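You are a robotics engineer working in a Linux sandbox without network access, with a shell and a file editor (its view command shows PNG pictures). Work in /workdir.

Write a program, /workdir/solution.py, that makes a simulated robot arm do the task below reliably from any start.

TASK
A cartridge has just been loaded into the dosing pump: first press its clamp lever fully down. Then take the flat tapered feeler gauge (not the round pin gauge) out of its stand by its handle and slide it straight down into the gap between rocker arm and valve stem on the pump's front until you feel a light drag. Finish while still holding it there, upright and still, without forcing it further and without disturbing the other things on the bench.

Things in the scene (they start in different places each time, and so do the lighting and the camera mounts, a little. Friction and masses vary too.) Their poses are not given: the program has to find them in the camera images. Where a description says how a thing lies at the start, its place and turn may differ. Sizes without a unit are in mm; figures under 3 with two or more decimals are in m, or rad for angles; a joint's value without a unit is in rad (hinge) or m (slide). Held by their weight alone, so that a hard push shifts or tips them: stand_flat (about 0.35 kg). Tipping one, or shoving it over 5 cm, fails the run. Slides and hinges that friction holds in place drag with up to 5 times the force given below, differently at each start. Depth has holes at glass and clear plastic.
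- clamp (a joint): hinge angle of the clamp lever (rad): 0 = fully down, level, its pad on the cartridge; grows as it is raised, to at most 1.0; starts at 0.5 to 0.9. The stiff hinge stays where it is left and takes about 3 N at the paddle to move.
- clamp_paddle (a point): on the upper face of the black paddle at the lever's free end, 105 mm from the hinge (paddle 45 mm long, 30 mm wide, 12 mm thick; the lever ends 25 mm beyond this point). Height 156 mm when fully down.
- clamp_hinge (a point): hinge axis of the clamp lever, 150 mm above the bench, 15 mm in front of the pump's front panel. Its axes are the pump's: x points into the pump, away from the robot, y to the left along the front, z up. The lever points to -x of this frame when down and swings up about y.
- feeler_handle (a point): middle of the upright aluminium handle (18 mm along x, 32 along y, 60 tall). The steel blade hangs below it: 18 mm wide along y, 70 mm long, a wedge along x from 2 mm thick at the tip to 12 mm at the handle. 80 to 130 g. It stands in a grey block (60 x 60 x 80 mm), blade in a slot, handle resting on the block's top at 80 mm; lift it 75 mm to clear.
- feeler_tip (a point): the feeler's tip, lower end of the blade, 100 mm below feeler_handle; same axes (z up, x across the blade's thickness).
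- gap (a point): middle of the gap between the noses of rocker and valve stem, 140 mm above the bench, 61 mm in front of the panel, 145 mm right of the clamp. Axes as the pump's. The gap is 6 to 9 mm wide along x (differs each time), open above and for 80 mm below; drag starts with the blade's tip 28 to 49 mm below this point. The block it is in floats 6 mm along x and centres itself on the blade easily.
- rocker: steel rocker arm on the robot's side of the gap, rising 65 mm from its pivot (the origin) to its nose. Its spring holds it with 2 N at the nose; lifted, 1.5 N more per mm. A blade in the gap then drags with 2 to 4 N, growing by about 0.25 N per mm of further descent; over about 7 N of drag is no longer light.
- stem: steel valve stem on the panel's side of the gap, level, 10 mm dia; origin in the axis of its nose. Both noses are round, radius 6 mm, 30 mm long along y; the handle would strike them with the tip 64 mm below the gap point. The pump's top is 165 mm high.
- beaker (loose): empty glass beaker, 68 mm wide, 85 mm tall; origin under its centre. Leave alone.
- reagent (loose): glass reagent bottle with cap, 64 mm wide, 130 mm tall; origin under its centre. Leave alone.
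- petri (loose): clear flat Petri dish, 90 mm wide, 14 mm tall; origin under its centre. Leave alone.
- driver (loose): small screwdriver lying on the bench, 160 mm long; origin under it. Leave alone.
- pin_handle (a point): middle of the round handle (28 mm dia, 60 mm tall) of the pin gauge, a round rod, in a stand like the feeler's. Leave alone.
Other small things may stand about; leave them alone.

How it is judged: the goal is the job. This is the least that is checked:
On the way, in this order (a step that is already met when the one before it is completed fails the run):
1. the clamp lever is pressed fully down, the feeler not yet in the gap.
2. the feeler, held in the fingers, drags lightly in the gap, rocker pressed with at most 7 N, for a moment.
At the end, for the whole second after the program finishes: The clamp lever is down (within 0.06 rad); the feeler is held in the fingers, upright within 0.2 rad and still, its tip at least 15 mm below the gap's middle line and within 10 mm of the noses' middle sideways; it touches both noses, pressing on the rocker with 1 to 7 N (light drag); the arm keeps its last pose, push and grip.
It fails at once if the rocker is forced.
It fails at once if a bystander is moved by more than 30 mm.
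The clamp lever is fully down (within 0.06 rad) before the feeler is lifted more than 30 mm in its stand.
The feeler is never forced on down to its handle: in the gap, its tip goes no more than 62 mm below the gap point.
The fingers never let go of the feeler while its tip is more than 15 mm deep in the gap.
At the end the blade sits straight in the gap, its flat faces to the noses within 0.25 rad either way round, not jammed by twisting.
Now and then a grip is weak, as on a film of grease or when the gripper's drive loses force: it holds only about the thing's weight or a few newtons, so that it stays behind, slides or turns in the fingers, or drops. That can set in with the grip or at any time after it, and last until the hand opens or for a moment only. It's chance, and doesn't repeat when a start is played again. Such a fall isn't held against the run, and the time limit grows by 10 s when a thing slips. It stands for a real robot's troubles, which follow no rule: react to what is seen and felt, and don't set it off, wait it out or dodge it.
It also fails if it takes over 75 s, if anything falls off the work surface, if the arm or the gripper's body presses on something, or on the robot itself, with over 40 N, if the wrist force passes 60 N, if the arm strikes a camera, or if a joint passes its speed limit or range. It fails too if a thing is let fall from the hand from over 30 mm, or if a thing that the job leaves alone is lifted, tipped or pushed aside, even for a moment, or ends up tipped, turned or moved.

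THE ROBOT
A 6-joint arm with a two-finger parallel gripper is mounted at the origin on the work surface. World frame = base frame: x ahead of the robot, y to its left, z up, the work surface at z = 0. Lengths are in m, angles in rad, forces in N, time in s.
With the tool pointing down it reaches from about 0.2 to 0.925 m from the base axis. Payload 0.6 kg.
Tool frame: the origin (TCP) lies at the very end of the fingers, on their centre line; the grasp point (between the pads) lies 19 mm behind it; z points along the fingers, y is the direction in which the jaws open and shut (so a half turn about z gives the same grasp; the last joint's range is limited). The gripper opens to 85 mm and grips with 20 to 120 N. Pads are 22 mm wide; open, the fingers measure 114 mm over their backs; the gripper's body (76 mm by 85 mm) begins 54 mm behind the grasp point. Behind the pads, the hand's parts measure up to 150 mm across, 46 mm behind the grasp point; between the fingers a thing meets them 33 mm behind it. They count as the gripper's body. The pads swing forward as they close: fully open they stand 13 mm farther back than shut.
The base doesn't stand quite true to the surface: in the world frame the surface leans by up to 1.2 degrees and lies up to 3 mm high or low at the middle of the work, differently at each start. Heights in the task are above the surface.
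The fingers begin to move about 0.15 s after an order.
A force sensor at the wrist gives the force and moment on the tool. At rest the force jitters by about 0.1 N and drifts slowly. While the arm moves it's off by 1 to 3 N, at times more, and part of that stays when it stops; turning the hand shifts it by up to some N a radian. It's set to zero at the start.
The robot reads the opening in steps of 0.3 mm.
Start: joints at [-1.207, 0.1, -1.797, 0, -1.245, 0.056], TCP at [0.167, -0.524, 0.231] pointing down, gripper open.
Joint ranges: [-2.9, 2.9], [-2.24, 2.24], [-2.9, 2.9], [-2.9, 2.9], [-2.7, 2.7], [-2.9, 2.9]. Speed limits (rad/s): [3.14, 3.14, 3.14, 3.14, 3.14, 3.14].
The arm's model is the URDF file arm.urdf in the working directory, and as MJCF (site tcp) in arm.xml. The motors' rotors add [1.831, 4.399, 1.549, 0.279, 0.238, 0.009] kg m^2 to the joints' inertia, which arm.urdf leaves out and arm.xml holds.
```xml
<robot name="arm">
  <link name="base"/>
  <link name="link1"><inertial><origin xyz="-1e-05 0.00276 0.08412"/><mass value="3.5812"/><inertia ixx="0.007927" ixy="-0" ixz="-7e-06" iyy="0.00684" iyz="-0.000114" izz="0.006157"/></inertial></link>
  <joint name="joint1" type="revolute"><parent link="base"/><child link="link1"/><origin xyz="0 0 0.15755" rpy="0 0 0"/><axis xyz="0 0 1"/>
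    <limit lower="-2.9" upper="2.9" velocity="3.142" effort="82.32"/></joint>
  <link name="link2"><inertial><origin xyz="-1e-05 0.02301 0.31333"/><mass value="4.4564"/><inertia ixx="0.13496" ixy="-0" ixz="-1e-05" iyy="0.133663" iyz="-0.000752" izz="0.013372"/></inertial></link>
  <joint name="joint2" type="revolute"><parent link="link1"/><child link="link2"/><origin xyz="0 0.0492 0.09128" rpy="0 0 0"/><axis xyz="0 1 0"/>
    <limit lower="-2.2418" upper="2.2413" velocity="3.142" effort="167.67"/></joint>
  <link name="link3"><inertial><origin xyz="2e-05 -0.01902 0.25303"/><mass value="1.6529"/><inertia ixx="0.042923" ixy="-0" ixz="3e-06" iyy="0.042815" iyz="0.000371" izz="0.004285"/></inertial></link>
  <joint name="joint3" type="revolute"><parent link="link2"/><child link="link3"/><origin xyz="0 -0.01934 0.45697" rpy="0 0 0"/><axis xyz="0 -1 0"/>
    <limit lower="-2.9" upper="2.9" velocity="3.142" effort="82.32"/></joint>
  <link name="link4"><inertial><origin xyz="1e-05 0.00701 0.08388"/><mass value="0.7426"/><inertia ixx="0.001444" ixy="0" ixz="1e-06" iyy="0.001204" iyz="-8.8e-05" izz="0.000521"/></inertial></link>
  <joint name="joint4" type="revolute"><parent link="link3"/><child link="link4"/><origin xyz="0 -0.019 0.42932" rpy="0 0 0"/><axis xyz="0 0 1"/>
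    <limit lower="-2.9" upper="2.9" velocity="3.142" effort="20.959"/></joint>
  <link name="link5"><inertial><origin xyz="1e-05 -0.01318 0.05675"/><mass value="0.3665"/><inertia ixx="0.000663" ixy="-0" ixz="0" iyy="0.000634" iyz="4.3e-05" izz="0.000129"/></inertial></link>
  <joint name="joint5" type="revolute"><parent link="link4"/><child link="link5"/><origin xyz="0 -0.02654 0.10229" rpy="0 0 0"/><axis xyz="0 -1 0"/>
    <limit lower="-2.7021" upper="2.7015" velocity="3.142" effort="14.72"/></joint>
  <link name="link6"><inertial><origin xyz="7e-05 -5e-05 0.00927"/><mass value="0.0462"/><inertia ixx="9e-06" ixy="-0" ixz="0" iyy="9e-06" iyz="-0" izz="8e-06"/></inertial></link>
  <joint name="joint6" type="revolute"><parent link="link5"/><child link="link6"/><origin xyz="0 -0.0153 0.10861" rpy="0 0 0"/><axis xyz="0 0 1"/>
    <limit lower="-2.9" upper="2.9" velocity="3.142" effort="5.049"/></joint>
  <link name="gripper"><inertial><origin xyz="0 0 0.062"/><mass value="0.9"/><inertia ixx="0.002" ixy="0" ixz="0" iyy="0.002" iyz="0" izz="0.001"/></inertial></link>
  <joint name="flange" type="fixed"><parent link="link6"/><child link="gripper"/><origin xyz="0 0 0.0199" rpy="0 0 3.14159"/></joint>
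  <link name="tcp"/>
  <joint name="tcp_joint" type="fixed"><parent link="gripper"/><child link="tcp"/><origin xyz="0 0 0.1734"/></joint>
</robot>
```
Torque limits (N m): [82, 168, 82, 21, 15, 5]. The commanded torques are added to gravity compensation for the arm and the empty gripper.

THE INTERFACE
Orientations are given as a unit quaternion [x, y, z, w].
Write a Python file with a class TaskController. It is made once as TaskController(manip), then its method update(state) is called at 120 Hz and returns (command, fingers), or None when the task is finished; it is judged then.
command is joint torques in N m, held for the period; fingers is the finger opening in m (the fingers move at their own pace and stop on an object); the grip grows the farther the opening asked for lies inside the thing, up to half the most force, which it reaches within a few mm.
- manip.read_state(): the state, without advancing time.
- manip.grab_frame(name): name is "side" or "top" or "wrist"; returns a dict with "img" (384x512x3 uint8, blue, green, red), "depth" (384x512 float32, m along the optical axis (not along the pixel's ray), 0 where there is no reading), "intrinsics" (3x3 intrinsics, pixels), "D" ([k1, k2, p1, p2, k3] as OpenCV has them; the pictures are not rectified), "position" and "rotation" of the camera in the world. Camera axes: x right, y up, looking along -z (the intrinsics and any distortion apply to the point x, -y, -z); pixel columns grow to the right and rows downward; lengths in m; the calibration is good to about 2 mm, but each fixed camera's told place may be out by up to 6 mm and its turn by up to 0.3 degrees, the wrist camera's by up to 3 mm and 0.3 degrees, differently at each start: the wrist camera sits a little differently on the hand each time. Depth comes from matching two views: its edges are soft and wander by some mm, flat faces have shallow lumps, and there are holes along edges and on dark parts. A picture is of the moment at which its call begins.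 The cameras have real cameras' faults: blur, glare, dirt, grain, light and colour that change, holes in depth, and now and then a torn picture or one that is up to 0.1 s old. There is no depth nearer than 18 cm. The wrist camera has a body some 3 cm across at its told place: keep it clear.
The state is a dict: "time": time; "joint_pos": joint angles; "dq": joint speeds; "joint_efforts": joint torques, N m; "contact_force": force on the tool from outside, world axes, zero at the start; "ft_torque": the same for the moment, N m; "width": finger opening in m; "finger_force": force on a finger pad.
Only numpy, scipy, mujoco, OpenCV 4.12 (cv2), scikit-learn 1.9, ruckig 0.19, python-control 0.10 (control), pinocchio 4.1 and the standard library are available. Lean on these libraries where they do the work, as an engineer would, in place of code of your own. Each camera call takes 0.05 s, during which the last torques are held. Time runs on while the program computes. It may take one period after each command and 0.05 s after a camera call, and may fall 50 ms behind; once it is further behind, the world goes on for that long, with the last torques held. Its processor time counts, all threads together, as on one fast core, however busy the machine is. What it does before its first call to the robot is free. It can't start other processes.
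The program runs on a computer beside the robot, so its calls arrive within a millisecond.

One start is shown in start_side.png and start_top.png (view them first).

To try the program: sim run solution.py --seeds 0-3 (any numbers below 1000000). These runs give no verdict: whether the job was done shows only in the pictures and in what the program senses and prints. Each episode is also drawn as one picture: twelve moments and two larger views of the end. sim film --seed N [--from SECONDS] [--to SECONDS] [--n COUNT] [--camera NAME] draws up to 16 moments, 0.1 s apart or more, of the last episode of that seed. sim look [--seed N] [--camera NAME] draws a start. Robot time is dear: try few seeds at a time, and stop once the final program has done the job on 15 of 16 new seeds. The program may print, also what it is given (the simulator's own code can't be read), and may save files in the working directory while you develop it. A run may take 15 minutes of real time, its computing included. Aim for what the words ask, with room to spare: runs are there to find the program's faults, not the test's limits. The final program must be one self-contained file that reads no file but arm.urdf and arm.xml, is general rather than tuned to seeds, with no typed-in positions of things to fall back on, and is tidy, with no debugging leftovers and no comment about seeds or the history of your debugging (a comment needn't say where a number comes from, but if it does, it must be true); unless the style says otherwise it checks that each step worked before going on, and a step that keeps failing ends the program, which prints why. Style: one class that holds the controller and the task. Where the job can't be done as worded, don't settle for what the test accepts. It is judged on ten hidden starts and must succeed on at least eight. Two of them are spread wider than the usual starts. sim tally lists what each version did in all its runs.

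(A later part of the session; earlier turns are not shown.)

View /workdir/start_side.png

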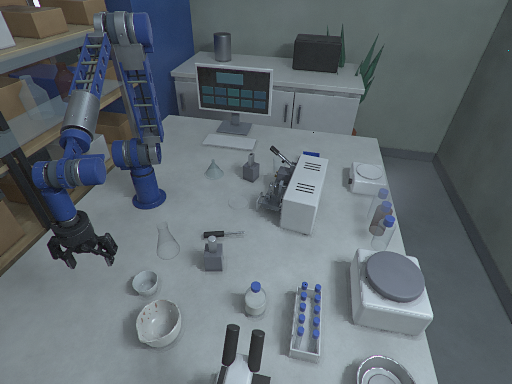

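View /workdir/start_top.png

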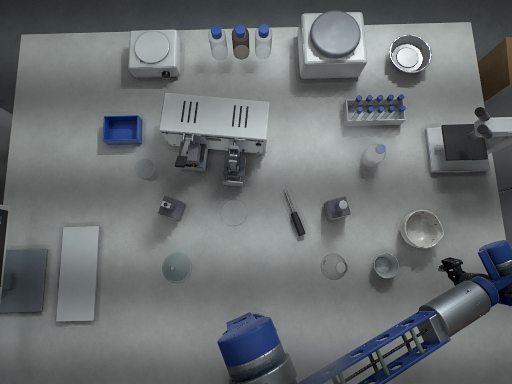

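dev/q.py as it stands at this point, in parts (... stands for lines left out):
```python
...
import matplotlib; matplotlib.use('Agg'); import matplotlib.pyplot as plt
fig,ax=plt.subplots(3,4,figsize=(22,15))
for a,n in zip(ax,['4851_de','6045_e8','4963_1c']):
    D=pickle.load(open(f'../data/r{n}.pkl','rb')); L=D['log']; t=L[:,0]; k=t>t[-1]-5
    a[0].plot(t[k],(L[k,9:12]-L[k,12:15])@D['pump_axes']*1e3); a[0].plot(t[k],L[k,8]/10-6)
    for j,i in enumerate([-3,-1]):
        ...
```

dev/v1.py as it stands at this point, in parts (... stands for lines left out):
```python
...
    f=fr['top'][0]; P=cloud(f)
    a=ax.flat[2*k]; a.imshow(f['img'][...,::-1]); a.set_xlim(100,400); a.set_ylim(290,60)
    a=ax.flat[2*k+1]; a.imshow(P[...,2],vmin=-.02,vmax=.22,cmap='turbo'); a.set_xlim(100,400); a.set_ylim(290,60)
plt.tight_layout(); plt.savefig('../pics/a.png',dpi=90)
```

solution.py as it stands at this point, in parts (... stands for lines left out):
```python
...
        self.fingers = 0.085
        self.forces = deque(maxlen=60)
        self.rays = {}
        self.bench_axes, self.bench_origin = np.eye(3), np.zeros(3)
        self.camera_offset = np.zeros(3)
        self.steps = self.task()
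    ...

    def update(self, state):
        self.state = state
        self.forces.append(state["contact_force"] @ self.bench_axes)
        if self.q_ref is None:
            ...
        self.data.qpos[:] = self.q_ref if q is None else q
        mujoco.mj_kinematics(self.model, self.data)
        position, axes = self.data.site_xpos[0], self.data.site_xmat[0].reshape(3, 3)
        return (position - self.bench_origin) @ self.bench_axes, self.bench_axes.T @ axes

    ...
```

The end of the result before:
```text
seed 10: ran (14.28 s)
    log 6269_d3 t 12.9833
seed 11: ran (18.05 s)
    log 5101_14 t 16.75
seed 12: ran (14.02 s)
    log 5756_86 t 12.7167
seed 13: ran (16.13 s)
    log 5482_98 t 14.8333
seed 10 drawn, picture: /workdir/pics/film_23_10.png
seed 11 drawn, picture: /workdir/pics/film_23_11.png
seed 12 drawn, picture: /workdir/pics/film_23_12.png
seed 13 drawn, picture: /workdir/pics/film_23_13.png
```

```bash
cd /workdir/dev; cat > im2.py <<'E'
from u import *
import sys
import matplotlib; matplotlib.use('Agg'); import matplotlib.pyplot as plt
names=sys.argv[1:]
fig,ax=plt.subplots(len(names),4,figsize=(21,4*len(names)),squeeze=False)
for a,n in zip(ax,names):
  D=pickle.load(open(f'../data/r{n}.pkl','rb'))
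  for j,i in enumerate([-2,-1]):
    f=D['fr'][i]; im=f['img'][...,::-1]/255; a[2*j].imshow((im/np.percentile(im,99)).clip(0,1)**.6); a[2*j].set_title(n)
    a[2*j+1].imshow(((cloud(f)-D['bench_origin'])@D['bench_axes'])[...,2],cmap='turbo',vmin=-.005,vmax=.05)
plt.tight_layout(); plt.savefig('../pics/a.png',dpi=90)
E
python3 im2.py 6269_d3 5101_14 5756_86 5482_98
```

View /workdir/pics/a.png

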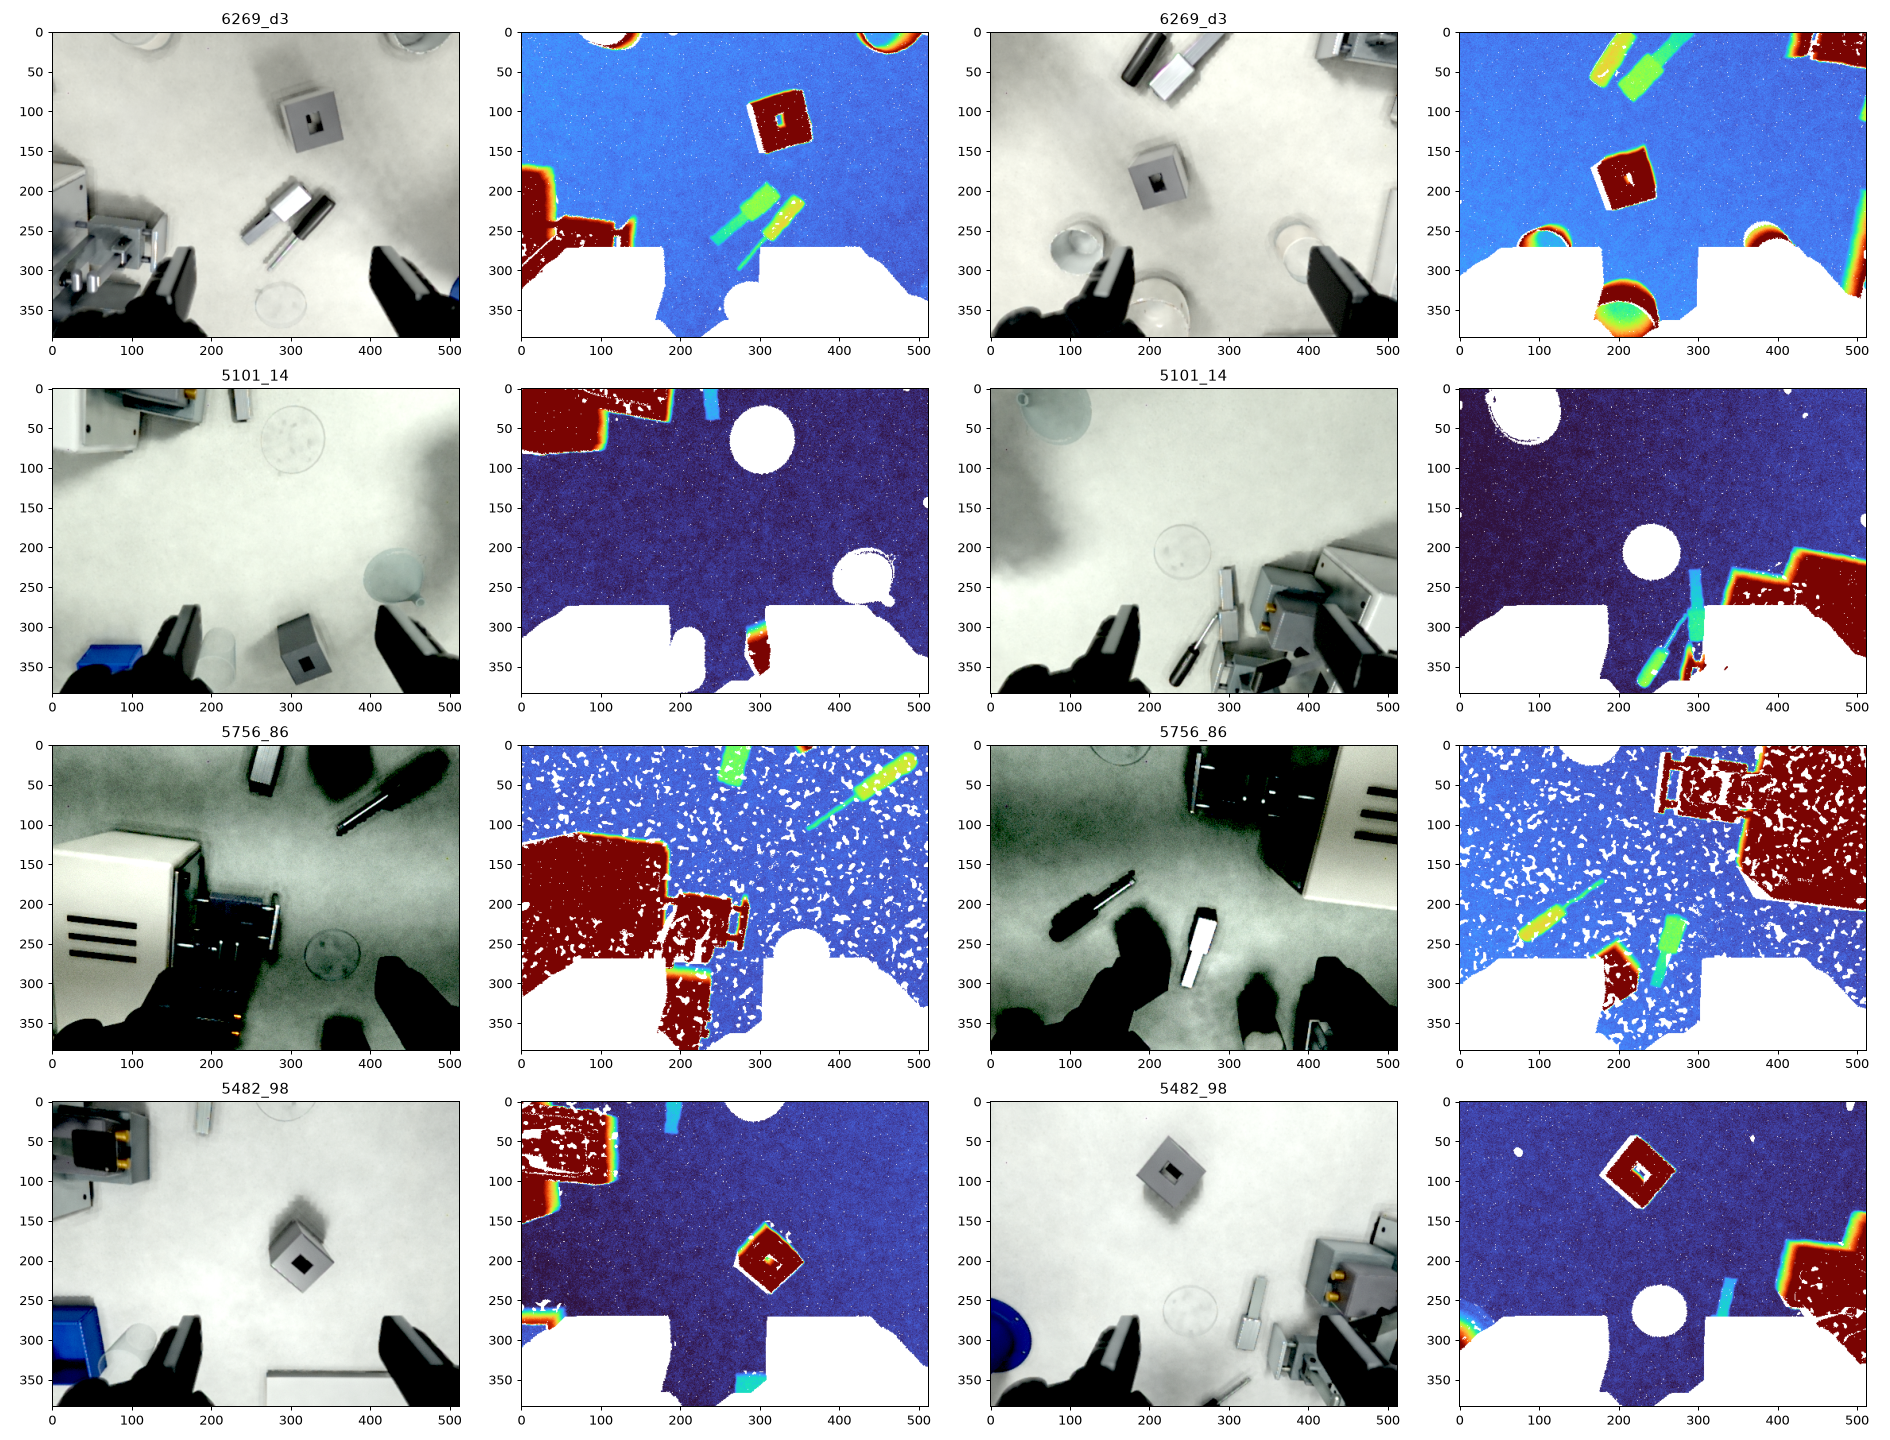

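```bash
cd /workdir; cp solution.py dev/v1_solution.py; cat > solution.py <<'E'
"""Press the pump's clamp lever down, then slide the feeler gauge into the valve gap to a light drag.

Things are found in depth pictures: roughly with the fixed cameras, finely with the wrist camera.
Each step of the task is a generator that advances the joint reference by one control period.
Poses are in the bench frame: the world frame, levelled to the bench's surface. Units: m, rad, N, s.
"""
from collections import deque, namedtuple
from itertools import product

import cv2
import mujoco
import numpy as np
from ruckig import InputParameter, Ruckig, Synchronization, Trajectory
from scipy import ndimage
from scipy.spatial.transform import Rotation

DT = 1 / 120
UP = np.array([0.0, 0.0, 1.0])

# The pump, in its own axes.
PUMP_TOP = 0.165
GAP_HEIGHT = 0.140
GAP_FROM_PUMP_CENTRE = np.array([-0.122, -0.070, 0.0])
HINGE_FROM_GAP = np.array([0.046, 0.145, 0.010])
PADDLE_RADIUS, PADDLE_FACE = 0.105, 0.006

# The feeler and its stand.
STAND_TOP, HANDLE_TOP = 0.080, 0.140
HANDLE_THICKNESS, HANDLE_WIDTH, HANDLE_LENGTH = 0.018, 0.032, 0.060
FEELER_LENGTH = 0.130
TIP_THICKNESS, TAPER = 0.002, 1 / 7

# The arm and hand.
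BANDWIDTH = np.array([30.0, 30.0, 30.0, 40.0, 40.0, 60.0])
JOINT_SPEED = np.array([1.2, 1.0, 1.2, 1.5, 1.5, 2.3])
JOINT_ACCELERATION = np.array([2.5, 2.0, 2.5, 4.0, 4.0, 6.0])
OPEN, SHUT = 0.085, 0.0
FINGERTIP_HALF_THICKNESS = 0.007
FIRM_GRIP = 45.0
GRIP_DEPTH = 0.040
TRAVEL_HEIGHT = 0.29
VIEW_SHIFT = np.array([0.0, 0.015, 0.0])  # puts the wrist camera's middle column over the target
HAND_BOXES = np.array([  # corners, in the tool frame, of fingers, linkage, body and camera when picking from the bench
    [[-0.012, 0.021, -0.045], [0.012, 0.034, 0.0]],
    [[-0.012, -0.034, -0.045], [0.012, -0.021, 0.0]],
    [[-0.020, -0.062, -0.100], [0.020, 0.062, -0.045]],
    [[-0.040, -0.045, -0.300], [0.040, 0.045, -0.070]],
    [[0.0, -0.040, -0.300], [0.105, 0.040, -0.118]]])

# Gauging. Depths are those of the tip below the gap point.
START_DEPTH, MAX_DEPTH = -0.016, 0.057
DRAG_FELT, DRAG_LIMIT = 0.7, 4.0
SEATING_TRAVEL = 0.005  # travel with drag, enough to lift the rocker off its seat
SIDE_DEADBAND, SIDE_ADMITTANCE = 0.4, 0.001

# How the feeler sits in the hand: its tip and axes in the tool frame, and the finger opening on it.
Hold = namedtuple("Hold", "tip axes width")


class StepFailed(Exception):
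    """A step cannot be completed; the message says why."""


def turn(angle, axis="z"):
    return Rotation.from_euler(axis, angle).as_matrix()


def pointing_down(yaw):
    """Tool axes with the fingers down and the camera's side towards yaw."""
    return turn(yaw) @ np.diag([1.0, -1.0, -1.0])


def fit_plane(points, tolerances):
    """Coefficients of z = a x + b y + c through the points near z = 0."""
    design = np.c_[points[:, :2], np.ones(len(points))]
    plane = np.zeros(3)
    for tolerance in tolerances:
        near = np.abs(points[:, 2] - design @ plane) < tolerance
        if near.sum() < 50:
            break
        plane = np.linalg.lstsq(design[near], points[near, 2], rcond=None)[0]
    return plane


def fit_rectangle(xy):
    """Centre, short side, long side and direction of the short side (within a quarter turn of +x)."""
    centre, (a, b), degrees = cv2.minAreaRect((xy * 1000).astype(np.float32))
    yaw = np.radians(degrees) + (np.pi / 2 if a > b else 0)
    return np.array(centre) / 1000, min(a, b) / 1000, max(a, b) / 1000, (yaw + np.pi / 2) % np.pi - np.pi / 2


def opened(mask, diameter):
    """The mask without its parts narrower than diameter."""
    disc = cv2.getStructuringElement(cv2.MORPH_ELLIPSE, (diameter, diameter))
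    return cv2.morphologyEx(mask.astype(np.uint8), cv2.MORPH_OPEN, disc)


class TaskController:
    def __init__(self, manip):
        self.manip = manip
        self.model = mujoco.MjModel.from_xml_path("arm.xml")
        self.model.opt.gravity[:] = 0  # the robot compensates gravity itself
        self.model.opt.disableflags |= mujoco.mjtDisableBit.mjDSBL_CONSTRAINT
        self.data = mujoco.MjData(self.model)
        self.state = None
        self.q_ref = None
        self.dq_ref = np.zeros(6)
        self.error_sum = np.zeros(6)
        self.fingers = OPEN
        self.forces = deque(maxlen=60)
        self.rays = {}
        self.bench_axes, self.bench_origin = np.eye(3), np.zeros(3)
        self.camera_offset = np.zeros(3)  # correction of the wrist camera's told place, tool frame
        self.pump_yaw = self.pump_axes = self.gap = self.drag_depth = self.stand = None
        self.hold = None
        self.last_held_q = None
        self.steps = self.task()

    # ---- The task ----

    def task(self):
        centre, self.pump_yaw, stands = yield from self.survey()
        self.pump_axes = turn(self.pump_yaw)
        yield from self.measure_gap(centre + self.pump_axes @ GAP_FROM_PUMP_CENTRE)
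        yield from self.close_clamp()
        yield from self.take_feeler(stands)
        for retries_left in range(4, -1, -1):
            if self.holding() and (yield from self.gauge()):
                return
            if retries_left and not self.holding():
                yield from self.retrieve_feeler()
        raise StepFailed("the feeler could not be held and seated in the gap in five tries")

    def measure_gap(self, guess):
        """See the gap from both sides: the mean is its place, the difference is the camera's mounting error."""
        yield from self.rise(TRAVEL_HEIGHT)
        places, widths = [], []
        for side in (-1, 1):
            axes = pointing_down(self.pump_yaw + side * np.pi / 2)
            yield from self.swing(guess + UP * TRAVEL_HEIGHT + axes @ VIEW_SHIFT, axes)
            found = yield from self.search(guess, self.find_gap)
            if not found:
                raise StepFailed("the gap between rocker and stem is not to be seen")
            places.append(found[0])
            widths.append(found[1])
        self.gap = np.mean(places, axis=0)
        self.camera_offset = (self.gap - places[-1]) @ axes * [1, 1, 0]
        if np.linalg.norm(self.camera_offset) > 0.008:
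            raise StepFailed("the two views of the gap disagree")
        self.drag_depth = (np.clip(np.mean(widths), 0.006, 0.009) - TIP_THICKNESS) / TAPER

    def close_clamp(self):
        """Push the paddle along its arc with the shut fingertips, until it is felt and seen to be down."""
        hinge = self.gap + self.pump_axes @ HINGE_FROM_GAP

        def on_paddle(angle):
            edge = FINGERTIP_HALF_THICKNESS * min(1, 4 * angle)
            return hinge + self.pump_axes @ (turn(angle, "y") @ [-PADDLE_RADIUS, 0, PADDLE_FACE] + [edge, 0, 0])

        yield from self.line(np.r_[on_paddle(0.5)[:2], TRAVEL_HEIGHT])
        angle = yield from self.see_lever(hinge)
        for _ in range(3):
            start, end = max(angle, 0) + 0.15, 0.07
            self.fingers = SHUT
            yield from self.wait(0.4)
            yield from self.line(on_paddle(start))
            yield from self.wait(0.15)
            zero = self.force(0.1)
            yield from self.follow(lambda s: on_paddle(start + s * (end - start)), PADDLE_RADIUS * (start - end),
                                   0.06, self.pushed(35, zero))
            hinge_drag = np.linalg.norm(self.force(0.3) - zero)
            stopped = yield from self.shift(UP * -0.014, 0.012, self.pushed(np.clip(hinge_drag + 10, 15, 30), zero))
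            height_error = self.pose(self.state["joint_pos"])[0][2] - on_paddle(0)[2]
            yield from self.shift(UP * 0.02)
            self.fingers = OPEN
            yield from self.rise(TRAVEL_HEIGHT)
            angle = yield from self.see_lever(hinge)
            if angle < 0.02:
                if stopped and abs(height_error) < 0.005:  # the touch calibrates the camera's heights
                    self.gap[2] += height_error
                    self.camera_offset[2] = -height_error
                return
        raise StepFailed(f"the clamp lever stays {angle:.2f} rad up")

    def take_feeler(self, stands):
        for self.stand in stands:
            handle = yield from self.see_handle(self.stand, HANDLE_TOP)
            if handle:
                return (yield from self.draw_feeler(*handle, from_stand=True))
        raise StepFailed("no stand holds a flat handle")

    def draw_feeler(self, top, yaw, from_stand):
        """Grip the upright handle across its thickness and lift it clear. A bad grip is undone in the stand."""
        grasp = top - UP * GRIP_DEPTH
        axes = self.nearest_axes(grasp, [pointing_down(yaw + side * np.pi / 2) for side in (-1, 1)])
        self.fingers = 0.05
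        yield from self.swing(top + UP * 0.08, axes)
        yield from self.line(top + UP * 0.012)
        yield from self.wait(0.1)
        blocked = yield from self.line(grasp, 0.08, self.pushed(8))
        if blocked:
            print("The fingers met something on the way down to the handle.")
            return
        feeler_axes = np.array([[0.0, 1, 0], [1, 0, 0], [0, 0, -1]])
        yield from self.grip(Hold(UP * (FEELER_LENGTH - GRIP_DEPTH), feeler_axes, HANDLE_THICKNESS))
        if not from_stand:
            if self.holding():
                yield from self.shift(UP * 0.09, 0.08)
            return
        bad = yield from self.shift(UP * 0.09, 0.12, self.grip_weak)
        if not bad:
            bad = yield from self.check_hold(top[2] - HANDLE_LENGTH + 0.005)
        if bad and self.holding():
            print("The grip is weak: setting the feeler back to grip it again.")
            yield from self.wait(0.15)
            seated = self.pushed(5)
            yield from self.line(grasp, 0.06, lambda: seated() or not self.holding())
            if self.pose()[0][2] - grasp[2] < GRIP_DEPTH + 0.005:
                self.hold = None

    def retrieve_feeler(self):
        """Find the feeler again, upright in its stand or in the gap or lying on the bench, and take it."""
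        print("The feeler is not in the hand: looking for it.")
        lost_at = self.pose(self.last_held_q)[0]
        self.hold = self.last_held_q = None
        self.fingers = OPEN if self.pose()[0][2] > 0.05 else 0.044
        yield from self.wait(0.4)
        yield from self.rise(TRAVEL_HEIGHT + 0.04)
        for spot, height in ((self.stand, HANDLE_TOP), (self.gap, GAP_HEIGHT + FEELER_LENGTH - self.drag_depth)):
            if np.linalg.norm((lost_at - spot)[:2]) < 0.05:
                handle = yield from self.see_handle(spot, height)
                if handle:
                    return (yield from self.draw_feeler(*handle, from_stand=spot is self.stand))
        yield from self.pick_up_feeler()

    def pick_up_feeler(self):
        """Pick the feeler off the bench by its handle. It then goes into the gap with the hand nearly level."""
        self.fingers = OPEN
        between = (self.stand + self.gap) / 2
        for spot, yaw in ((between, 0), (self.gap, self.pump_yaw - np.pi / 2), (self.stand, np.pi / 2)):
            axes = self.nearest_axes(spot, [pointing_down(yaw), pointing_down(yaw + np.pi)])
            yield from self.swing(np.r_[spot[:2], 0.38] + axes[:, 0] * 0.04, axes)
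            found = yield from self.search(spot, self.find_fallen, radius=0.35, tries=1)
            if found:
                break
        else:
            raise StepFailed("the dropped feeler is nowhere to be seen lying flat on the bench")
        end, yaw, _ = found
        axes = self.nearest_axes(end, [pointing_down(yaw + np.array(offset)) for offset in (0, 0.4, -0.4)], first=True)
        yield from self.swing(np.r_[end[:2], 0.25] + axes @ VIEW_SHIFT, axes)
        found = (yield from self.search(end, self.find_fallen, radius=0.2)) or found
        grasp, axes, hold = yield from self.plan_pick(*found)
        self.fingers = 0.044
        yield from self.swing(grasp + UP * 0.22, axes)
        yield from self.wait(0.1)
        yield from self.line(grasp + UP * 0.03, 0.12, self.pushed(10))
        yield from self.wait(0.1)
        if (yield from self.line(grasp, 0.03, self.pushed(6))):
            yield from self.rise(TRAVEL_HEIGHT)
            raise StepFailed("the hand cannot get down to the dropped feeler")
        yield from self.grip(hold)
        if (yield from self.shift(UP * 0.015, 0.05, self.grip_weak)):
            self.hold = None
            return
        yield from self.rise(0.40)

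    def plan_pick(self, end, yaw, clutter):
        """A grasp on the lying handle that is clear of other things and can be brought upright to the gap."""
        for skew, tilt, inset in product((0, 0.15, -0.15, 0.3, -0.3), (0.3, 0), (0.025, 0.015, 0.04)):
            yield
            middle = end - turn(yaw)[:, 0] * inset
            feeler_axes = turn(yaw + skew) @ turn(np.pi / 2, "y")
            axes = pointing_down(yaw + skew) @ turn(-tilt, "y")
            grasp = middle + axes[:, 2] * (HANDLE_THICKNESS / 2 - 0.0015 - 0.011 * np.sin(tilt))
            tip = middle - feeler_axes[:, 2] * (FEELER_LENGTH - inset)
            hold = Hold((tip - grasp) @ axes, axes.T @ feeler_axes, HANDLE_WIDTH)
            local = (clutter - grasp) @ axes
            hits = sum(np.all((local > low) & (local < high), axis=1).sum() for low, high in HAND_BOXES)
            if hits < 10 and self.joints_for(grasp, axes) is not None and self.gauging_axes(hold):
                return grasp, axes, hold
        raise StepFailed("the dropped feeler cannot be gripped without touching other things")

    def gauging_axes(self, hold):
        """The reachable tool axes that stand the blade square in the gap, with the hand not over the pump."""
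        options = [self.pump_axes @ turn(half) @ hold.axes.T for half in (0, np.pi)]
        return [axes for axes in options if axes[:, 2] @ self.pump_axes[:, 0] > -0.3
                and self.joints_for(self.gap - UP * MAX_DEPTH - axes @ hold.tip, axes) is not None]

    def move_tip(self, height, move):
        """Bring the blade, upright and square, to a height over the gap point."""
        axes = self.nearest_axes(self.gap + UP * height, self.gauging_axes(self.hold))
        yield from move(self.gap + UP * height - axes @ self.hold.tip, axes)

    def tip(self):
        position, axes = self.pose()
        return position + axes @ self.hold.tip

    def gauge(self):
        """Carry the feeler to the gap and seat it there. True if it is seated, else the blade is withdrawn."""
        carry_height = 0.06 if self.hold.width == HANDLE_THICKNESS else 0.15
        yield from self.shift(UP * max(0, self.gap[2] + carry_height - self.tip()[2]))
        yield from self.move_tip(carry_height, self.swing)
        if self.holding() and (yield from self.check_hold(self.gap[2] + 0.012)):
            yield from self.move_tip(0.04, self.swing)
        if not self.holding():
            return False
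        yield from self.line(self.gap - UP * START_DEPTH + self.pose()[0] - self.tip())
        dragging, side_force = yield from self.feed()
        if dragging and self.holding():
            yield from self.check_hold(self.gap[2] - 0.072)
            _, sideways, height = (self.tip() - self.gap) @ self.pump_axes
            upright = (self.pose()[1] @ self.hold.axes)[2, 2] > np.cos(0.15)
            if self.holding() and upright and abs(sideways) < 0.008 and -height > self.drag_depth - 0.008:
                print(f"Done: light drag with the tip {-1000 * height:.0f} mm below the gap point.")
                return True
        if self.holding():
            print("The blade is not seated with a light drag: drawing it out to try again.")
            if not dragging and self.tip()[2] > self.gap[2] - 0.005:  # it landed on a nose, which pushes it gapwards
                self.gap += self.pump_axes[:, 0] * 0.003 * np.sign(side_force)
            yield from self.shift(UP * (self.gap[2] + 0.02 - self.tip()[2]), 0.04)
        return False

    def feed(self):
        """Lower the blade, yielding to sideways force, until it has dragged over SEATING_TRAVEL.

        Returns whether it ended in a light drag, and the last sideways force.
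        """
        yield from self.wait(0.4)
        zero = self.force(0.25)
        across = self.pump_axes[:, 0]
        position, axes = self.pose()
        depth = self.gap[2] - self.tip()[2]
        speed = dragged = settled = side_force = 0.0
        while settled < 0.6:
            drag = (self.force(0.15) - zero)[2]
            _, _, push = recent = self.force(0.03) - zero
            side_force = recent @ across
            if not self.holding() or push > DRAG_LIMIT or abs(side_force) > DRAG_LIMIT:
                return False, side_force
            if dragged >= SEATING_TRAVEL or depth >= MAX_DEPTH:
                wanted = 0.0
                settled += DT
            else:
                wanted = 0.025 if 0 < depth < self.drag_depth - 0.012 and not dragged else 0.010
                dragged = dragged + speed * DT if drag > DRAG_FELT else 0.0
            speed += np.clip(wanted - speed, -0.1 * DT, 0.1 * DT)
            depth += speed * DT
            give = SIDE_ADMITTANCE * (side_force - np.clip(side_force, -SIDE_DEADBAND, SIDE_DEADBAND))
            position = position + (across * give - UP * speed) * DT
            self.q_ref = self.solve(position, axes, self.q_ref)
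            yield
        return dragged > 0.002, side_force

    # ---- The grip ----

    def grip(self, hold):
        self.fingers = SHUT
        for _ in self.wait(1.0):
            if self.state["finger_force"] > FIRM_GRIP:
                break
            yield
        yield from self.wait(0.15)
        self.hold = hold

    def holding(self):
        return self.hold is not None and abs(self.state["width"] - self.hold.width) < 0.003

    def grip_weak(self):
        return not self.holding() or self.state["finger_force"] < FIRM_GRIP

    def check_hold(self, floor):
        """Look at the hanging blade above a height. If it has slid or swung, note its new pose and return True."""
        if self.hold.width != HANDLE_THICKNESS:  # held crosswise, the blade is too near the camera for depth
            return False
        yield from self.wait(0.12)
        position, axes = self.pose()
        seen = []
        for _ in range(2):
            points = self.cloud("wrist").reshape(-1, 3)
            points = points[points[:, 2] > max(floor, position[2] - 0.14)]
            on_noses = np.all(np.abs(points - self.gap) < [0.03, 0.03, 0.010], axis=1)
            local = (points[~on_noses] - position) @ axes
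            seen.append(local[(np.abs(local[:, 1]) < 0.006) & (np.abs(local[:, 0]) < 0.06)])
            yield
        found = self.find_blade(np.concatenate(seen))
        if not found:
            return False
        tip, up = found
        if np.linalg.norm(tip - self.hold.tip) < 0.006 and up @ self.hold.axes[:, 2] > np.cos(0.08):
            return False
        print(f"The feeler's tip has moved {1000 * np.linalg.norm(tip - self.hold.tip):.0f} mm in the fingers.")
        across = self.hold.axes[:, 0]
        self.hold = self.hold._replace(tip=tip, axes=np.c_[across, np.cross(up, across), up])
        return True

    # ---- Seeing ----

    def cloud(self, camera):
        """A depth picture as bench-frame points, NaN where there is no reading."""
        frame = self.manip.grab_frame(camera)
        self.state = self.manip.read_state()
        depth = frame["depth"]
        if camera not in self.rays:
            pixels = np.indices(depth.shape)[::-1].reshape(2, -1).T.astype(np.float32)
            xy = cv2.undistortPoints(pixels[:, None].copy(), frame["intrinsics"], frame["D"])[:, 0]
            self.rays[camera] = np.c_[xy[:, 0], -xy[:, 1], -np.ones(len(xy))].astype(np.float32)
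        axes = self.bench_axes.T @ Rotation.from_quat(frame["rotation"]).as_matrix()
        origin = (frame["position"] - self.bench_origin) @ self.bench_axes
        if camera == "wrist":
            origin = origin + self.pose()[1] @ self.camera_offset
        points = (self.rays[camera] @ axes.T.astype(np.float32)) * np.where(depth > 0, depth, np.nan).reshape(-1, 1)
        return (points + origin.astype(np.float32)).reshape(*depth.shape, 3)

    def survey(self):
        """Level the bench frame; then find the pump's centre and yaw and the places of the gauge stands."""
        points = self.cloud("top")[::4, ::4].reshape(-1, 3)
        a, b, c = fit_plane(points[np.hypot(points[:, 0], points[:, 1]) < 0.9], (0.04, 0.02, 0.01, 0.006))
        self.bench_axes = Rotation.align_vectors([[-a, -b, 1]], [UP])[0].as_matrix()
        self.bench_origin = UP * c
        pump, stands = None, []
        for camera in ("top", "top", "side", "top", "side"):
            yield
            points = self.cloud(camera)
            points[..., 2] -= np.median(points[np.abs(points[..., 2]) < 0.025, 2])
            pump = pump or self.find_pump(points)
            yield
            stands += [new for new in self.find_stands(points) if all(np.linalg.norm(new - old) > 0.05 for old in stands)]
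            if pump and len(stands) >= 2:
                break
        if not pump or not stands:
            raise StepFailed("the fixed cameras do not show the pump and a gauge stand")
        return *pump, stands

    def search(self, spot, find, radius=0.14, tries=3):
        """Run find(points, floor) on wrist pictures until it gives a result.

        floor is the point of the bench under the spot; the points are offsets from it.
        """
        yield from self.wait(0.15)
        for _ in range(tries):
            seen, floors = [], []
            for _ in range(2):
                points = self.cloud("wrist").reshape(-1, 3)
                plane = fit_plane(points[::37], (0.02, 0.006, 0.003))
                points = points[np.hypot(points[:, 0] - spot[0], points[:, 1] - spot[1]) < radius]
                seen.append(np.c_[points[:, :2] - spot[:2], points[:, 2] - points[:, :2] @ plane[:2] - plane[2]])
                floors.append(plane @ [spot[0], spot[1], 1])
                yield
            found = find(np.concatenate(seen), np.r_[spot[:2], np.mean(floors)])
            if found is not None:
                return found
        return None

    def see_lever(self, hinge):
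        angle = yield from self.search(hinge, self.find_lever)
        if angle is None:
            raise StepFailed("the clamp lever is not to be seen")
        return angle

    def see_handle(self, spot, height):
        view = np.r_[spot[:2], height + 0.12]
        axes = self.nearest_axes(view, [pointing_down(self.pump_yaw + side * np.pi / 2) for side in (-1, 1)])
        yield from self.swing(view + axes @ VIEW_SHIFT, axes)
        return (yield from self.search(spot, lambda points, floor: self.find_handle(points, floor, height)))

    @staticmethod
    def find_pump(points):
        """Centre and yaw of the pump's flat top."""
        level = np.abs(points[..., 2] - PUMP_TOP) < 0.010
        labels, _ = ndimage.label(opened(ndimage.binary_closing(level, np.ones((3, 3))), 13))
        for label in np.argsort(-np.bincount(labels.ravel())[1:])[:4] + 1:
            centre, short, long, yaw = fit_rectangle(points[(labels == label) & level][:, :2])
            if 0.11 < short < 0.17 and 0.30 < long < 0.37:
                return np.r_[centre, 0], yaw
        return None

    @staticmethod
    def find_stands(points):
        """Places of the blocks with a handle on top, the one with the most oblong handle first."""
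        labels, _ = ndimage.label(points[..., 2] > STAND_TOP - 0.018)
        found = []
        for label, box in enumerate(ndimage.find_objects(labels), 1):
            part = points[box][labels[box] == label]
            handle = part[part[:, 2] > HANDLE_TOP - 0.015, :2]
            if not 120 < len(part) < 1200 or len(handle) < 10 or part[:, 2].max() > HANDLE_TOP + 0.025:
                continue
            block = part[np.abs(part[:, 2] - STAND_TOP) < 0.010, :2]
            if len(block) < 0.25 * len(part):
                continue
            _, short, long, _ = fit_rectangle(block)
            if short > 0.045 and long < 0.10:
                spread = np.linalg.eigvalsh(np.cov(handle.T))
                found.append((spread[0] / spread[1], np.r_[np.median(handle, axis=0), 0]))
        return [place for _, place in sorted(found, key=lambda item: item[0])]

    def find_gap(self, points, floor):
        """Middle and width of the gap, by matching the outline of the two noses on a millimetre grid."""
        xy = (points[np.abs(points[:, 2] - GAP_HEIGHT - 0.004) < 0.006] @ self.pump_axes)[:, :2]
        occupied = np.histogram2d(*xy.T, bins=100, range=[[-0.05, 0.05]] * 2)[0] > 0
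        template = np.full((40, 40), -1, np.float32)
        template[4:16, 5:35] = template[24:36, 5:35] = 1
        template[36:, 12:28] = 0
        score = cv2.matchTemplate(occupied.astype(np.float32), template, cv2.TM_CCORR)
        if score.max() < 300:
            return None
        centre = (np.array(np.unravel_index(score.argmax(), score.shape)) - 30) / 1000
        xy = xy[np.all(np.abs(xy - centre) < [0.014, 0.019], axis=1)]
        rocker = np.percentile(xy[xy[:, 0] < centre[0], 0], 99)
        stem = np.percentile(xy[xy[:, 0] > centre[0], 0], 1)
        middle = [(rocker + stem) / 2, np.percentile(xy[:, 1], [2, 98]).mean(), GAP_HEIGHT]
        return floor + self.pump_axes @ middle, stem - rocker

    def find_lever(self, points, _floor):
        """The lever's angle, from points about the foot of its hinge."""
        x, y, z = (points @ self.pump_axes - UP * (GAP_HEIGHT + HINGE_FROM_GAP[2])).T
        radius = np.hypot(x, z)
        lever = (np.abs(y) < 0.025) & (radius > 0.05) & (radius < 0.125) & (x < -0.02) & (z > -0.005)
        if lever.sum() < 200:
            return None
        return np.median(np.arctan2(z[lever], -x[lever]) - PADDLE_FACE / radius[lever])

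    @staticmethod
    def find_handle(points, floor, height):
        """Middle of the top and yaw of an upright flat handle of about that height. A round one is refused."""
        points = points[(np.hypot(points[:, 0], points[:, 1]) < 0.04) & (np.abs(points[:, 2] - height) < 0.04)]
        if len(points) < 400:
            return None
        top = points[points[:, 2] > np.percentile(points[:, 2], 90) - 0.004]
        top = top[np.linalg.norm(top - np.median(top, axis=0), axis=1) < 0.025]
        if len(top) < 200:
            return None
        yaw = fit_rectangle(top[:, :2])[3]
        low, high = np.percentile(top @ turn(yaw), [1, 99], axis=0)
        if np.any(np.abs((high - low)[:2] - [HANDLE_THICKNESS - 0.001, HANDLE_WIDTH - 0.001]) > 0.004):
            return None
        return floor + np.r_[(turn(yaw) @ (low + high) / 2)[:2], np.median(top[:, 2])], yaw

    @staticmethod
    def find_blade(local):
        """Tip and upward direction of the held blade, from tool-frame points on its edge facing the camera."""
        if len(local) < 60:
            return None
        xz = local[:, [0, 2]]
        edge = xz
        for tolerance in (0.003, 0.0015):
            line = cv2.fitLine((edge * 1000).astype(np.float32), cv2.DIST_L1, 0, 0.01, 0.01).ravel()
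            along, through = line[:2] * np.sign(line[1]), line[2:] / 1000
            normal = np.array([along[1], -along[0]])
            edge = xz[np.abs((xz - through) @ normal) < tolerance]
            if len(edge) < max(50, len(xz) / 2):
                return None
        first, last = np.percentile((edge - through) @ along, [2, 98])
        if last - first < 0.015 or along[1] < np.cos(0.7):
            return None
        x, z = through + along * (last + 0.003) - normal * 0.008  # depth pictures wear the blade's edges down
        return np.array([x, 0, z]), -np.array([along[0], 0, along[1]])

    @staticmethod
    def find_fallen(points, floor):
        """The feeler lying flat: middle of the handle's end, yaw from tip to handle, and the other things' points."""
        if len(points) < 1000:
            return None
        cell, corner = 0.002, points[:, :2].min(axis=0)
        index = ((points[:, :2] - corner) / cell).astype(int)
        heights = np.full(index.max(axis=0) + 1, np.nan)
        heights[tuple(index.T)] = points[:, 2]
        distance, nearest = ndimage.distance_transform_edt(np.isnan(heights), return_indices=True)
        level = (np.abs(heights[tuple(nearest)] - HANDLE_THICKNESS) < 0.003) & (distance < 4)
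        labels, count = ndimage.label(opened(level, 12))
        raised = points[points[:, 2] > 0.006]
        for label in range(1, count + 1):
            centre, short, long, yaw = fit_rectangle(corner + (np.argwhere(labels == label) + 0.5) * cell)
            if abs(short - HANDLE_WIDTH) > 0.008 or abs(long - HANDLE_LENGTH) > 0.014:
                continue
            for heading in (yaw + np.pi / 2, yaw - np.pi / 2):
                x, y, z = ((raised - np.r_[centre, 0]) @ turn(heading)).T
                blade = (np.abs(x + 0.07) < 0.03) & (np.abs(y) < 0.015) & (z < 0.016)
                handle = (np.abs(x) < 0.04) & (np.abs(y) < 0.02) & (np.abs(z - HANDLE_THICKNESS) < 0.003)
                if blade.sum() < 0.25 * handle.sum():
                    continue
                side = np.percentile(y[handle], [2, 98]).mean()
                end = np.r_[centre, HANDLE_THICKNESS / 2] + turn(heading) @ [np.percentile(x[handle], 99), side, 0]
                heading += (side - np.percentile(y[blade], [5, 95]).mean()) / 0.07
                others = (np.abs(x + 0.035) > 0.07) | (np.abs(y - side) > 0.020) | (z > 0.025)
                return floor + end, heading, floor + raised[others][::4]
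        return None

    # ---- Motion ----

    @staticmethod
    def wait(seconds):
        for _ in range(round(seconds / DT)):
            yield

    @staticmethod
    def profile(start, goal, speed, acceleration):
        """Jerk-limited straight line from start to goal, one sample per period."""
        count = len(start)
        request, trajectory = InputParameter(count), Trajectory(count)
        request.current_position, request.target_position = list(start), list(goal)
        request.max_velocity, request.max_acceleration = list(speed), list(acceleration)
        request.max_jerk = [8 * a for a in acceleration]
        request.synchronization = Synchronization.Phase
        Ruckig(count).calculate(request, trajectory)
        for tick in range(1, int(trajectory.duration / DT) + 2):
            yield np.array(trajectory.at_time(min(tick * DT, trajectory.duration))[0])

    def swing(self, position, axes):
        """Move through free space along a straight line in joint space, more gently with the feeler in hand."""
        goal = self.joints_for(position, axes)
        if goal is None:
            raise StepFailed(f"the pose at {position.round(3)} is out of reach")
        pace = 0.6 if self.holding() else 1.0
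        for self.q_ref in self.profile(self.q_ref, goal, JOINT_SPEED * pace, JOINT_ACCELERATION * pace):
            yield

    def follow(self, path, length, speed, stop=None):
        """Move the tool along path(0..1), keeping its axes. True if stop() ended the move."""
        axes = self.pose()[1]
        length = max(length, 1e-6)
        for (distance,) in self.profile([0], [length], [speed], [0.8]):
            if stop and stop():
                return True
            self.q_ref = self.solve(path(distance / length), axes, self.q_ref)
            yield
        return False

    def shift(self, step, speed=0.25, stop=None):
        start = self.pose()[0]
        return (yield from self.follow(lambda s: start + s * step, np.linalg.norm(step), speed, stop))

    def line(self, goal, speed=0.25, stop=None):
        return (yield from self.shift(goal - self.pose()[0], speed, stop))

    def rise(self, height):
        yield from self.shift(UP * max(0, height - self.pose()[0][2]))

    # ---- Kinematics and control ----

    def pose(self, q=None):
        """Tool position and axes; by default those last commanded."""
        self.data.qpos[:] = self.q_ref if q is None else q
        mujoco.mj_kinematics(self.model, self.data)
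        position, axes = self.data.site_xpos[0], self.data.site_xmat[0].reshape(3, 3)
        return (position - self.bench_origin) @ self.bench_axes, self.bench_axes.T @ axes

    def solve(self, position, axes, q, iterations=2):
        """Newton steps from q towards the joint angles of a tool pose."""
        jacobian = np.zeros((6, 6))
        for _ in range(iterations):
            p, r = self.pose(q)
            mujoco.mj_comPos(self.model, self.data)
            mujoco.mj_jacSite(self.model, self.data, jacobian[:3], jacobian[3:], 0)
            error = np.array([position - p, Rotation.from_matrix(axes @ r.T).as_rotvec()]) @ self.bench_axes.T
            step = np.linalg.solve(jacobian.T @ jacobian + 1e-7 * np.eye(6), jacobian.T @ error.ravel())
            q = q + step / max(1, np.abs(step).max() / 0.5)
        return q

    def joints_for(self, position, axes):
        """Elbow-up joint angles for a tool pose, or None if it is out of reach."""
        bearing = np.arctan2(position[1], position[0])
        if axes[2, 2] < -0.7:
            q = np.array([bearing, 0.2, -1.7, 0, -1.24, bearing - np.arctan2(axes[1, 0], axes[0, 0])])
        else:
            q = np.array([bearing, -0.1, -2.5, 0, 0.8, 0])
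        q = (self.solve(position, axes, q, 10) + np.pi) % (2 * np.pi) - np.pi
        reached = np.linalg.norm(self.pose(q)[0] - position) < 1e-4
        return q if reached and np.all(np.abs(q) < self.model.jnt_range[:, 1] - 0.07) else None

    def nearest_axes(self, position, options, first=False):
        """Of the tool axes that can be reached at a position, those nearest in joint space (or the first)."""
        solved = [(self.joints_for(position, axes), axes) for axes in options]
        reachable = [(0 if first else np.abs(q - self.q_ref).max(), axes) for q, axes in solved if q is not None]
        if not reachable:
            raise StepFailed(f"the place {position.round(3)} is out of reach")
        return min(reachable, key=lambda option: option[0])[1]

    def force(self, seconds):
        """Mean wrist force over the last moments."""
        return np.mean(list(self.forces)[-round(seconds / DT):], axis=0)

    def pushed(self, limit, zero=None):
        """A test for the wrist force differing by more than limit from zero, by default the present force."""
        zero = self.force(0.1) if zero is None else zero
        return lambda: np.linalg.norm(self.force(0.025) - zero) > limit

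    def torques(self, q_now, q_next):
        """Computed-torque PID that carries the joints from q_now to q_next in one period."""
        dq_ref = (q_next - q_now) / DT
        ddq_ref = np.clip((dq_ref - self.dq_ref) / DT, -10, 10)
        self.dq_ref = dq_ref
        error, rate_error = q_now - self.state["joint_pos"], dq_ref - self.state["dq"]
        self.error_sum += error * DT
        w = BANDWIDTH
        self.data.qpos[:] = self.state["joint_pos"]
        self.data.qvel[:] = self.state["dq"]
        self.data.qacc[:] = ddq_ref + 1.5 * w * rate_error + w**2 * error + 0.2 * w**3 * self.error_sum
        mujoco.mj_inverse(self.model, self.data)
        return self.data.qfrc_inverse.copy()

    def update(self, state):
        self.state = state
        self.forces.append(state["contact_force"] @ self.bench_axes)
        if self.q_ref is None:
            self.q_ref = np.array(state["joint_pos"])
        if self.holding():
            self.last_held_q = np.array(state["joint_pos"])
        q_now = self.q_ref
        try:
            next(self.steps)
        except StopIteration:
            return None
        except StepFailed as why:
            print(f"Stopped: {why}.")
            return None
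        return self.torques(q_now, self.q_ref), self.fingers
E
cat > dev/off.py <<'E'
import sys,os,glob,time; os.chdir('/workdir'); sys.path[:0]=['/workdir','/workdir/dev']
from u import *
import solution as S
np.set_printoptions(precision=4,suppress=True,linewidth=200)
class M:
    def grab_frame(s,n): return s.f
    def read_state(s): return {}
def run(g):
    try:
        while 1: next(g)
    except StopIteration as e: return e.value
for fn in sorted(glob.glob('data/cap*')):
    st,fr=pickle.load(open(fn,'rb')); m=M(); c=S.TaskController(m); m.grab_frame=lambda n:fr[n][0]
    print(run(c.survey()))
    P=c.cloud('side'); P[...,2]-=np.median(P[np.abs(P[...,2])<.025,2]); print('   side',c.find_pump(P),c.find_stands(P))
def load(n):
    D=pickle.load(open(f'data/r{n}.pkl','rb')); m=M(); c=S.TaskController(m)
    for k in('bench_axes','bench_origin','camera_offset','pump_axes','pump_yaw','gap'): setattr(c,k,D[k])
    return D,m,c
for n in '6269_d3 5101_14 5756_86 5482_98'.split():
    D,m,c=load(n)
    for f in D['fr'][-2:]:
        m.f=f; c.q_ref=f['q']; t=time.process_time(); r=run(c.search(c.pose()[0],c.find_fallen,.35,1)); print(n,r and r[:2],time.process_time()-t)
        if r:
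            try: g,a,h=run(c.plan_pick(*r)); print('   plan',g,a[:,2],h.tip,c.joints_for(g,a),[c.joints_for(c.gap-S.UP*.057-x@h.tip,x) for x in c.gauging_axes(h)])
            except S.StepFailed as e: print('   ',e)
for n in '4851_de 6045_e8 4963_1c 6045_d3 6279_25 5370_b6 5767_1f 5282_db 5998_c6 5869_71'.split():
    D,m,c=load(n); ob=c.find_blade; out=[]
    c.find_blade=lambda l:(out.append((len(l),ob(l))),None)[1]
    c.hold=S.Hold(S.UP*.09,np.eye(3),S.HANDLE_THICKNESS)
    for i,fl in((-4,.012),(-2,-.072)):
        it=iter(D['fr'][i:]); m.grab_frame=lambda n:next(it); c.q_ref=D['fr'][i]['q']; run(c.check_hold(c.gap[2]+fl))
    W=[f for f in D['fr'] if f['name']=='wrist']; ws=[]
    for i in(0,2):
        it=iter(W[i:]); c.q_ref=W[i]['q']; ws.append(run(c.search(c.gap,c.find_gap))[1])
    it=iter(W[8:]); c.q_ref=W[8]['q']; sp=c.pose()[0]+c.pose()[1]@[.03,-.015,0]
    print(n,out,(np.mean(ws)-.002)*7000,run(c.search(sp,lambda p,f:c.find_handle(p,f,.14),tries=1)))
E
python3 dev/off.py
```

```text
(array([ 0.6319, -0.1255,  0.    ]), np.float64(-0.16713506316535653), [array([0.4423, 0.2155, 0.    ], dtype=float32), array([ 0.4338, -0.3067,  0.    ], dtype=float32)])
   side (array([ 0.6332, -0.1289,  0.    ]), np.float64(-0.1459445566877049)) [array([ 0.4385, -0.3169,  0.    ], dtype=float32)]
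(array([0.7102, 0.0777, 0.    ]), np.float64(0.16873201106826552), [array([0.4458, 0.2293, 0.    ], dtype=float32), array([ 0.443 , -0.2956,  0.    ], dtype=float32)])
   side (array([0.714 , 0.0674, 0.    ]), np.float64(0.20862606432911157)) [array([0.4544, 0.2124, 0.    ], dtype=float32), array([ 0.4523, -0.3129,  0.    ], dtype=float32)]
(array([0.7474, 0.0586, 0.    ]), np.float64(0.04032424948424551), [array([ 0.4429, -0.2098,  0.    ], dtype=float32), array([0.3843, 0.2749, 0.    ], dtype=float32)])
   side (array([0.7515, 0.0586, 0.    ]), np.float64(0.05597226000262978)) [array([0.3877, 0.2765, 0.    ], dtype=float32), array([ 0.4511, -0.2124,  0.    ], dtype=float32)]
(array([0.6153, 0.0426, 0.    ]), np.float64(-0.19056355706505634), [array([0.4438, 0.2572, 0.    ], dtype=float32), array([ 0.4071, -0.2845,  0.    ], dtype=float32)])
   side (array([0.6164, 0.0379, 0.    ]), np.float64(-0.20341397511496062)) [array([ 0.409 , -0.2967,  0.    ], dtype=float32)]
(array([0.6618, 0.1026, 0.    ]), np.float64(-0.14944448299228696), [array([0.4125, 0.2276, 0.    ], dtype=float32), array([ 0.4175, -0.2558,  0.    ], dtype=float32)])
   side (array([0.6656, 0.0985, 0.    ]), np.float64(-0.16125014294655404)) [array([0.4133, 0.2185, 0.    ], dtype=float32), array([ 0.4237, -0.265 ,  0.    ], dtype=float32)]
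(array([0.7026, 0.1368, 0.    ]), np.float64(-0.05133642475291289), [array([0.4032, 0.2547, 0.    ], dtype=float32), array([ 0.3914, -0.3058,  0.    ], dtype=float32)])
   side (array([0.7031, 0.1308, 0.    ]), np.float64(-0.08222736234312311)) [array([ 0.3966, -0.3207,  0.    ], dtype=float32)]
6269_d3 (array([ 0.3467, -0.1955,  0.0123]), np.float64(-2.342750172352976)) 0.30063720500000013
   plan [ 0.3755 -0.1659  0.0083] [ 0.2061  0.2118 -0.9553] [-0.086   0.      0.0223] [-0.5656  0.1129 -2.2972  0.4478 -0.7383  1.4453] [array([-0.186 ,  0.1387, -2.4173, -0.0991,  0.6711,  0.0681])]
6269_d3 (array([ 0.3388, -0.2005,  0.0123]), np.float64(-2.37159638012583)) 0.17689734200000018
   plan [ 0.3684 -0.1718  0.0082] [ 0.2122  0.2057 -0.9553] [-0.086  -0.      0.0223] [-0.5866  0.1037 -2.3075  0.4482 -0.7348  1.4521] [array([-0.186 ,  0.1387, -2.4173, -0.0991,  0.6711,  0.0681])]
5101_14 None 0.24183981700000023
5101_14 (array([ 0.4761, -0.1201,  0.006 ]), np.float64(-1.5456644583302908)) 0.1755364720000001
   plan [ 0.4757 -0.1051 -0.0015] [ 0.  0. -1.] [-0.115   0.     -0.0075] [-0.1497  0.2692 -2.1218 -0.0097 -0.7453  1.1031] [array([-0.4058,  0.1662, -2.6588, -0.2519,  1.2691,  0.0711])]
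5756_86 None 0.2691767660000002
5756_86 (array([ 0.5359, -0.1801,  0.0102]), np.float64(1.2992035139361184)) 0.15733718799999963
   plan [ 0.5288 -0.2054  0.0061] [-0.0793 -0.2847 -0.9553] [-0.1003 -0.      0.0268] [-0.1625  0.4006 -1.9725 -0.4144 -0.8296 -1.1679] [array([ 0.2461, -0.0466, -2.5139,  0.5949,  0.683 , -0.3771])]
5482_98 None 0.3017200349999998
5482_98 None 0.1615762759999999
4851_de [(421, (array([-0.0008,  0.    ,  0.0898]), array([ 0.0072, -0.    , -1.    ]))), (304, (array([-0.0015,  0.    ,  0.0936]), array([ 0.0293, -0.    , -0.9996])))] 50.14521078777541 (array([0.4381, 0.2624, 0.1334]), np.float64(0.26201468772852543))
6045_e8 [(386, (array([-0.001 ,  0.    ,  0.0896]), array([ 0.0168, -0.    , -0.9999]))), (212, (array([-0.0016,  0.    ,  0.0948]), array([ 0.0376, -0.    , -0.9993])))] 41.65838661279023 (array([0.4514, 0.2224, 0.1386]), np.float64(-0.30956970669439166))
4963_1c [(447, (array([0.0004, 0.    , 0.0888]), array([-0.0157, -0.    , -0.9999]))), (321, (array([0.0002, 0.    , 0.0897]), array([-0.0168, -0.    , -0.9999])))] 46.496887024954994 (array([0.4372, 0.2156, 0.139 ]), np.float64(0.05949864314816611))
6045_d3 [(420, (array([-0.0007,  0.    ,  0.0903]), array([ 0.0076, -0.    , -1.    ]))), (242, (array([-0.0011,  0.    ,  0.0923]), array([ 0.0177, -0.    , -0.9998])))] 41.65838661279023 (array([0.4514, 0.2224, 0.1386]), np.float64(-0.30956970669439166))
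6279_25 [(395, (array([-0.0007,  0.    ,  0.09  ]), array([ 0.0053, -0.    , -1.    ]))), (228, (array([-0.0007,  0.    ,  0.0895]), array([ 0.0077, -0.    , -1.    ])))] 39.50235806781007 (array([ 0.4474, -0.2068,  0.135 ]), np.float64(-0.2514600643410798))
5370_b6 [(386, (array([-0.0009,  0.    ,  0.0902]), array([ 0.0156, -0.    , -0.9999]))), (221, (array([-0.0012,  0.    ,  0.0914]), array([ 0.0214, -0.    , -0.9998])))] 38.21859206823133 (array([0.4175, 0.2294, 0.1432]), np.float64(-0.27180728085955863))
5767_1f [(337, (array([-0.0002,  0.    ,  0.088 ]), array([ 0.002, -0.   , -1.   ]))), (211, (array([-0.0004,  0.    ,  0.0905]), array([ 0.0083, -0.    , -1.    ])))] 36.549230145098086 (array([0.4054, 0.2549, 0.1372]), np.float64(0.29198728415109265))
5282_db [(418, (array([-0.0007,  0.    ,  0.0905]), array([ 0.0128, -0.    , -0.9999]))), (236, (array([-0.0011,  0.    ,  0.0931]), array([ 0.0274, -0.    , -0.9996])))] 43.810852961242986 (array([ 0.4713, -0.182 ,  0.1401]), np.float64(0.18293122034175457))
5998_c6 [(408, (array([-0.0001,  0.    ,  0.0893]), array([-0.0029, -0.    , -1.    ]))), (270, (array([-0.0005,  0.    ,  0.0887]), array([ 0.0132, -0.    , -0.9999])))] 46.05066199644535 (array([ 0.4322, -0.2415,  0.142 ]), np.float64(-0.21684229912141273))
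5869_71 [(419, (array([0.0002, 0.    , 0.091 ]), array([ 0.0005, -0.    , -1.    ]))), (240, (array([0.0006, 0.    , 0.0889]), array([-0.0109, -0.    , -0.9999])))] 39.59110084093104 (array([ 0.5119, -0.3929,  0.1361]), np.float64(-0.1501901680975095))
```

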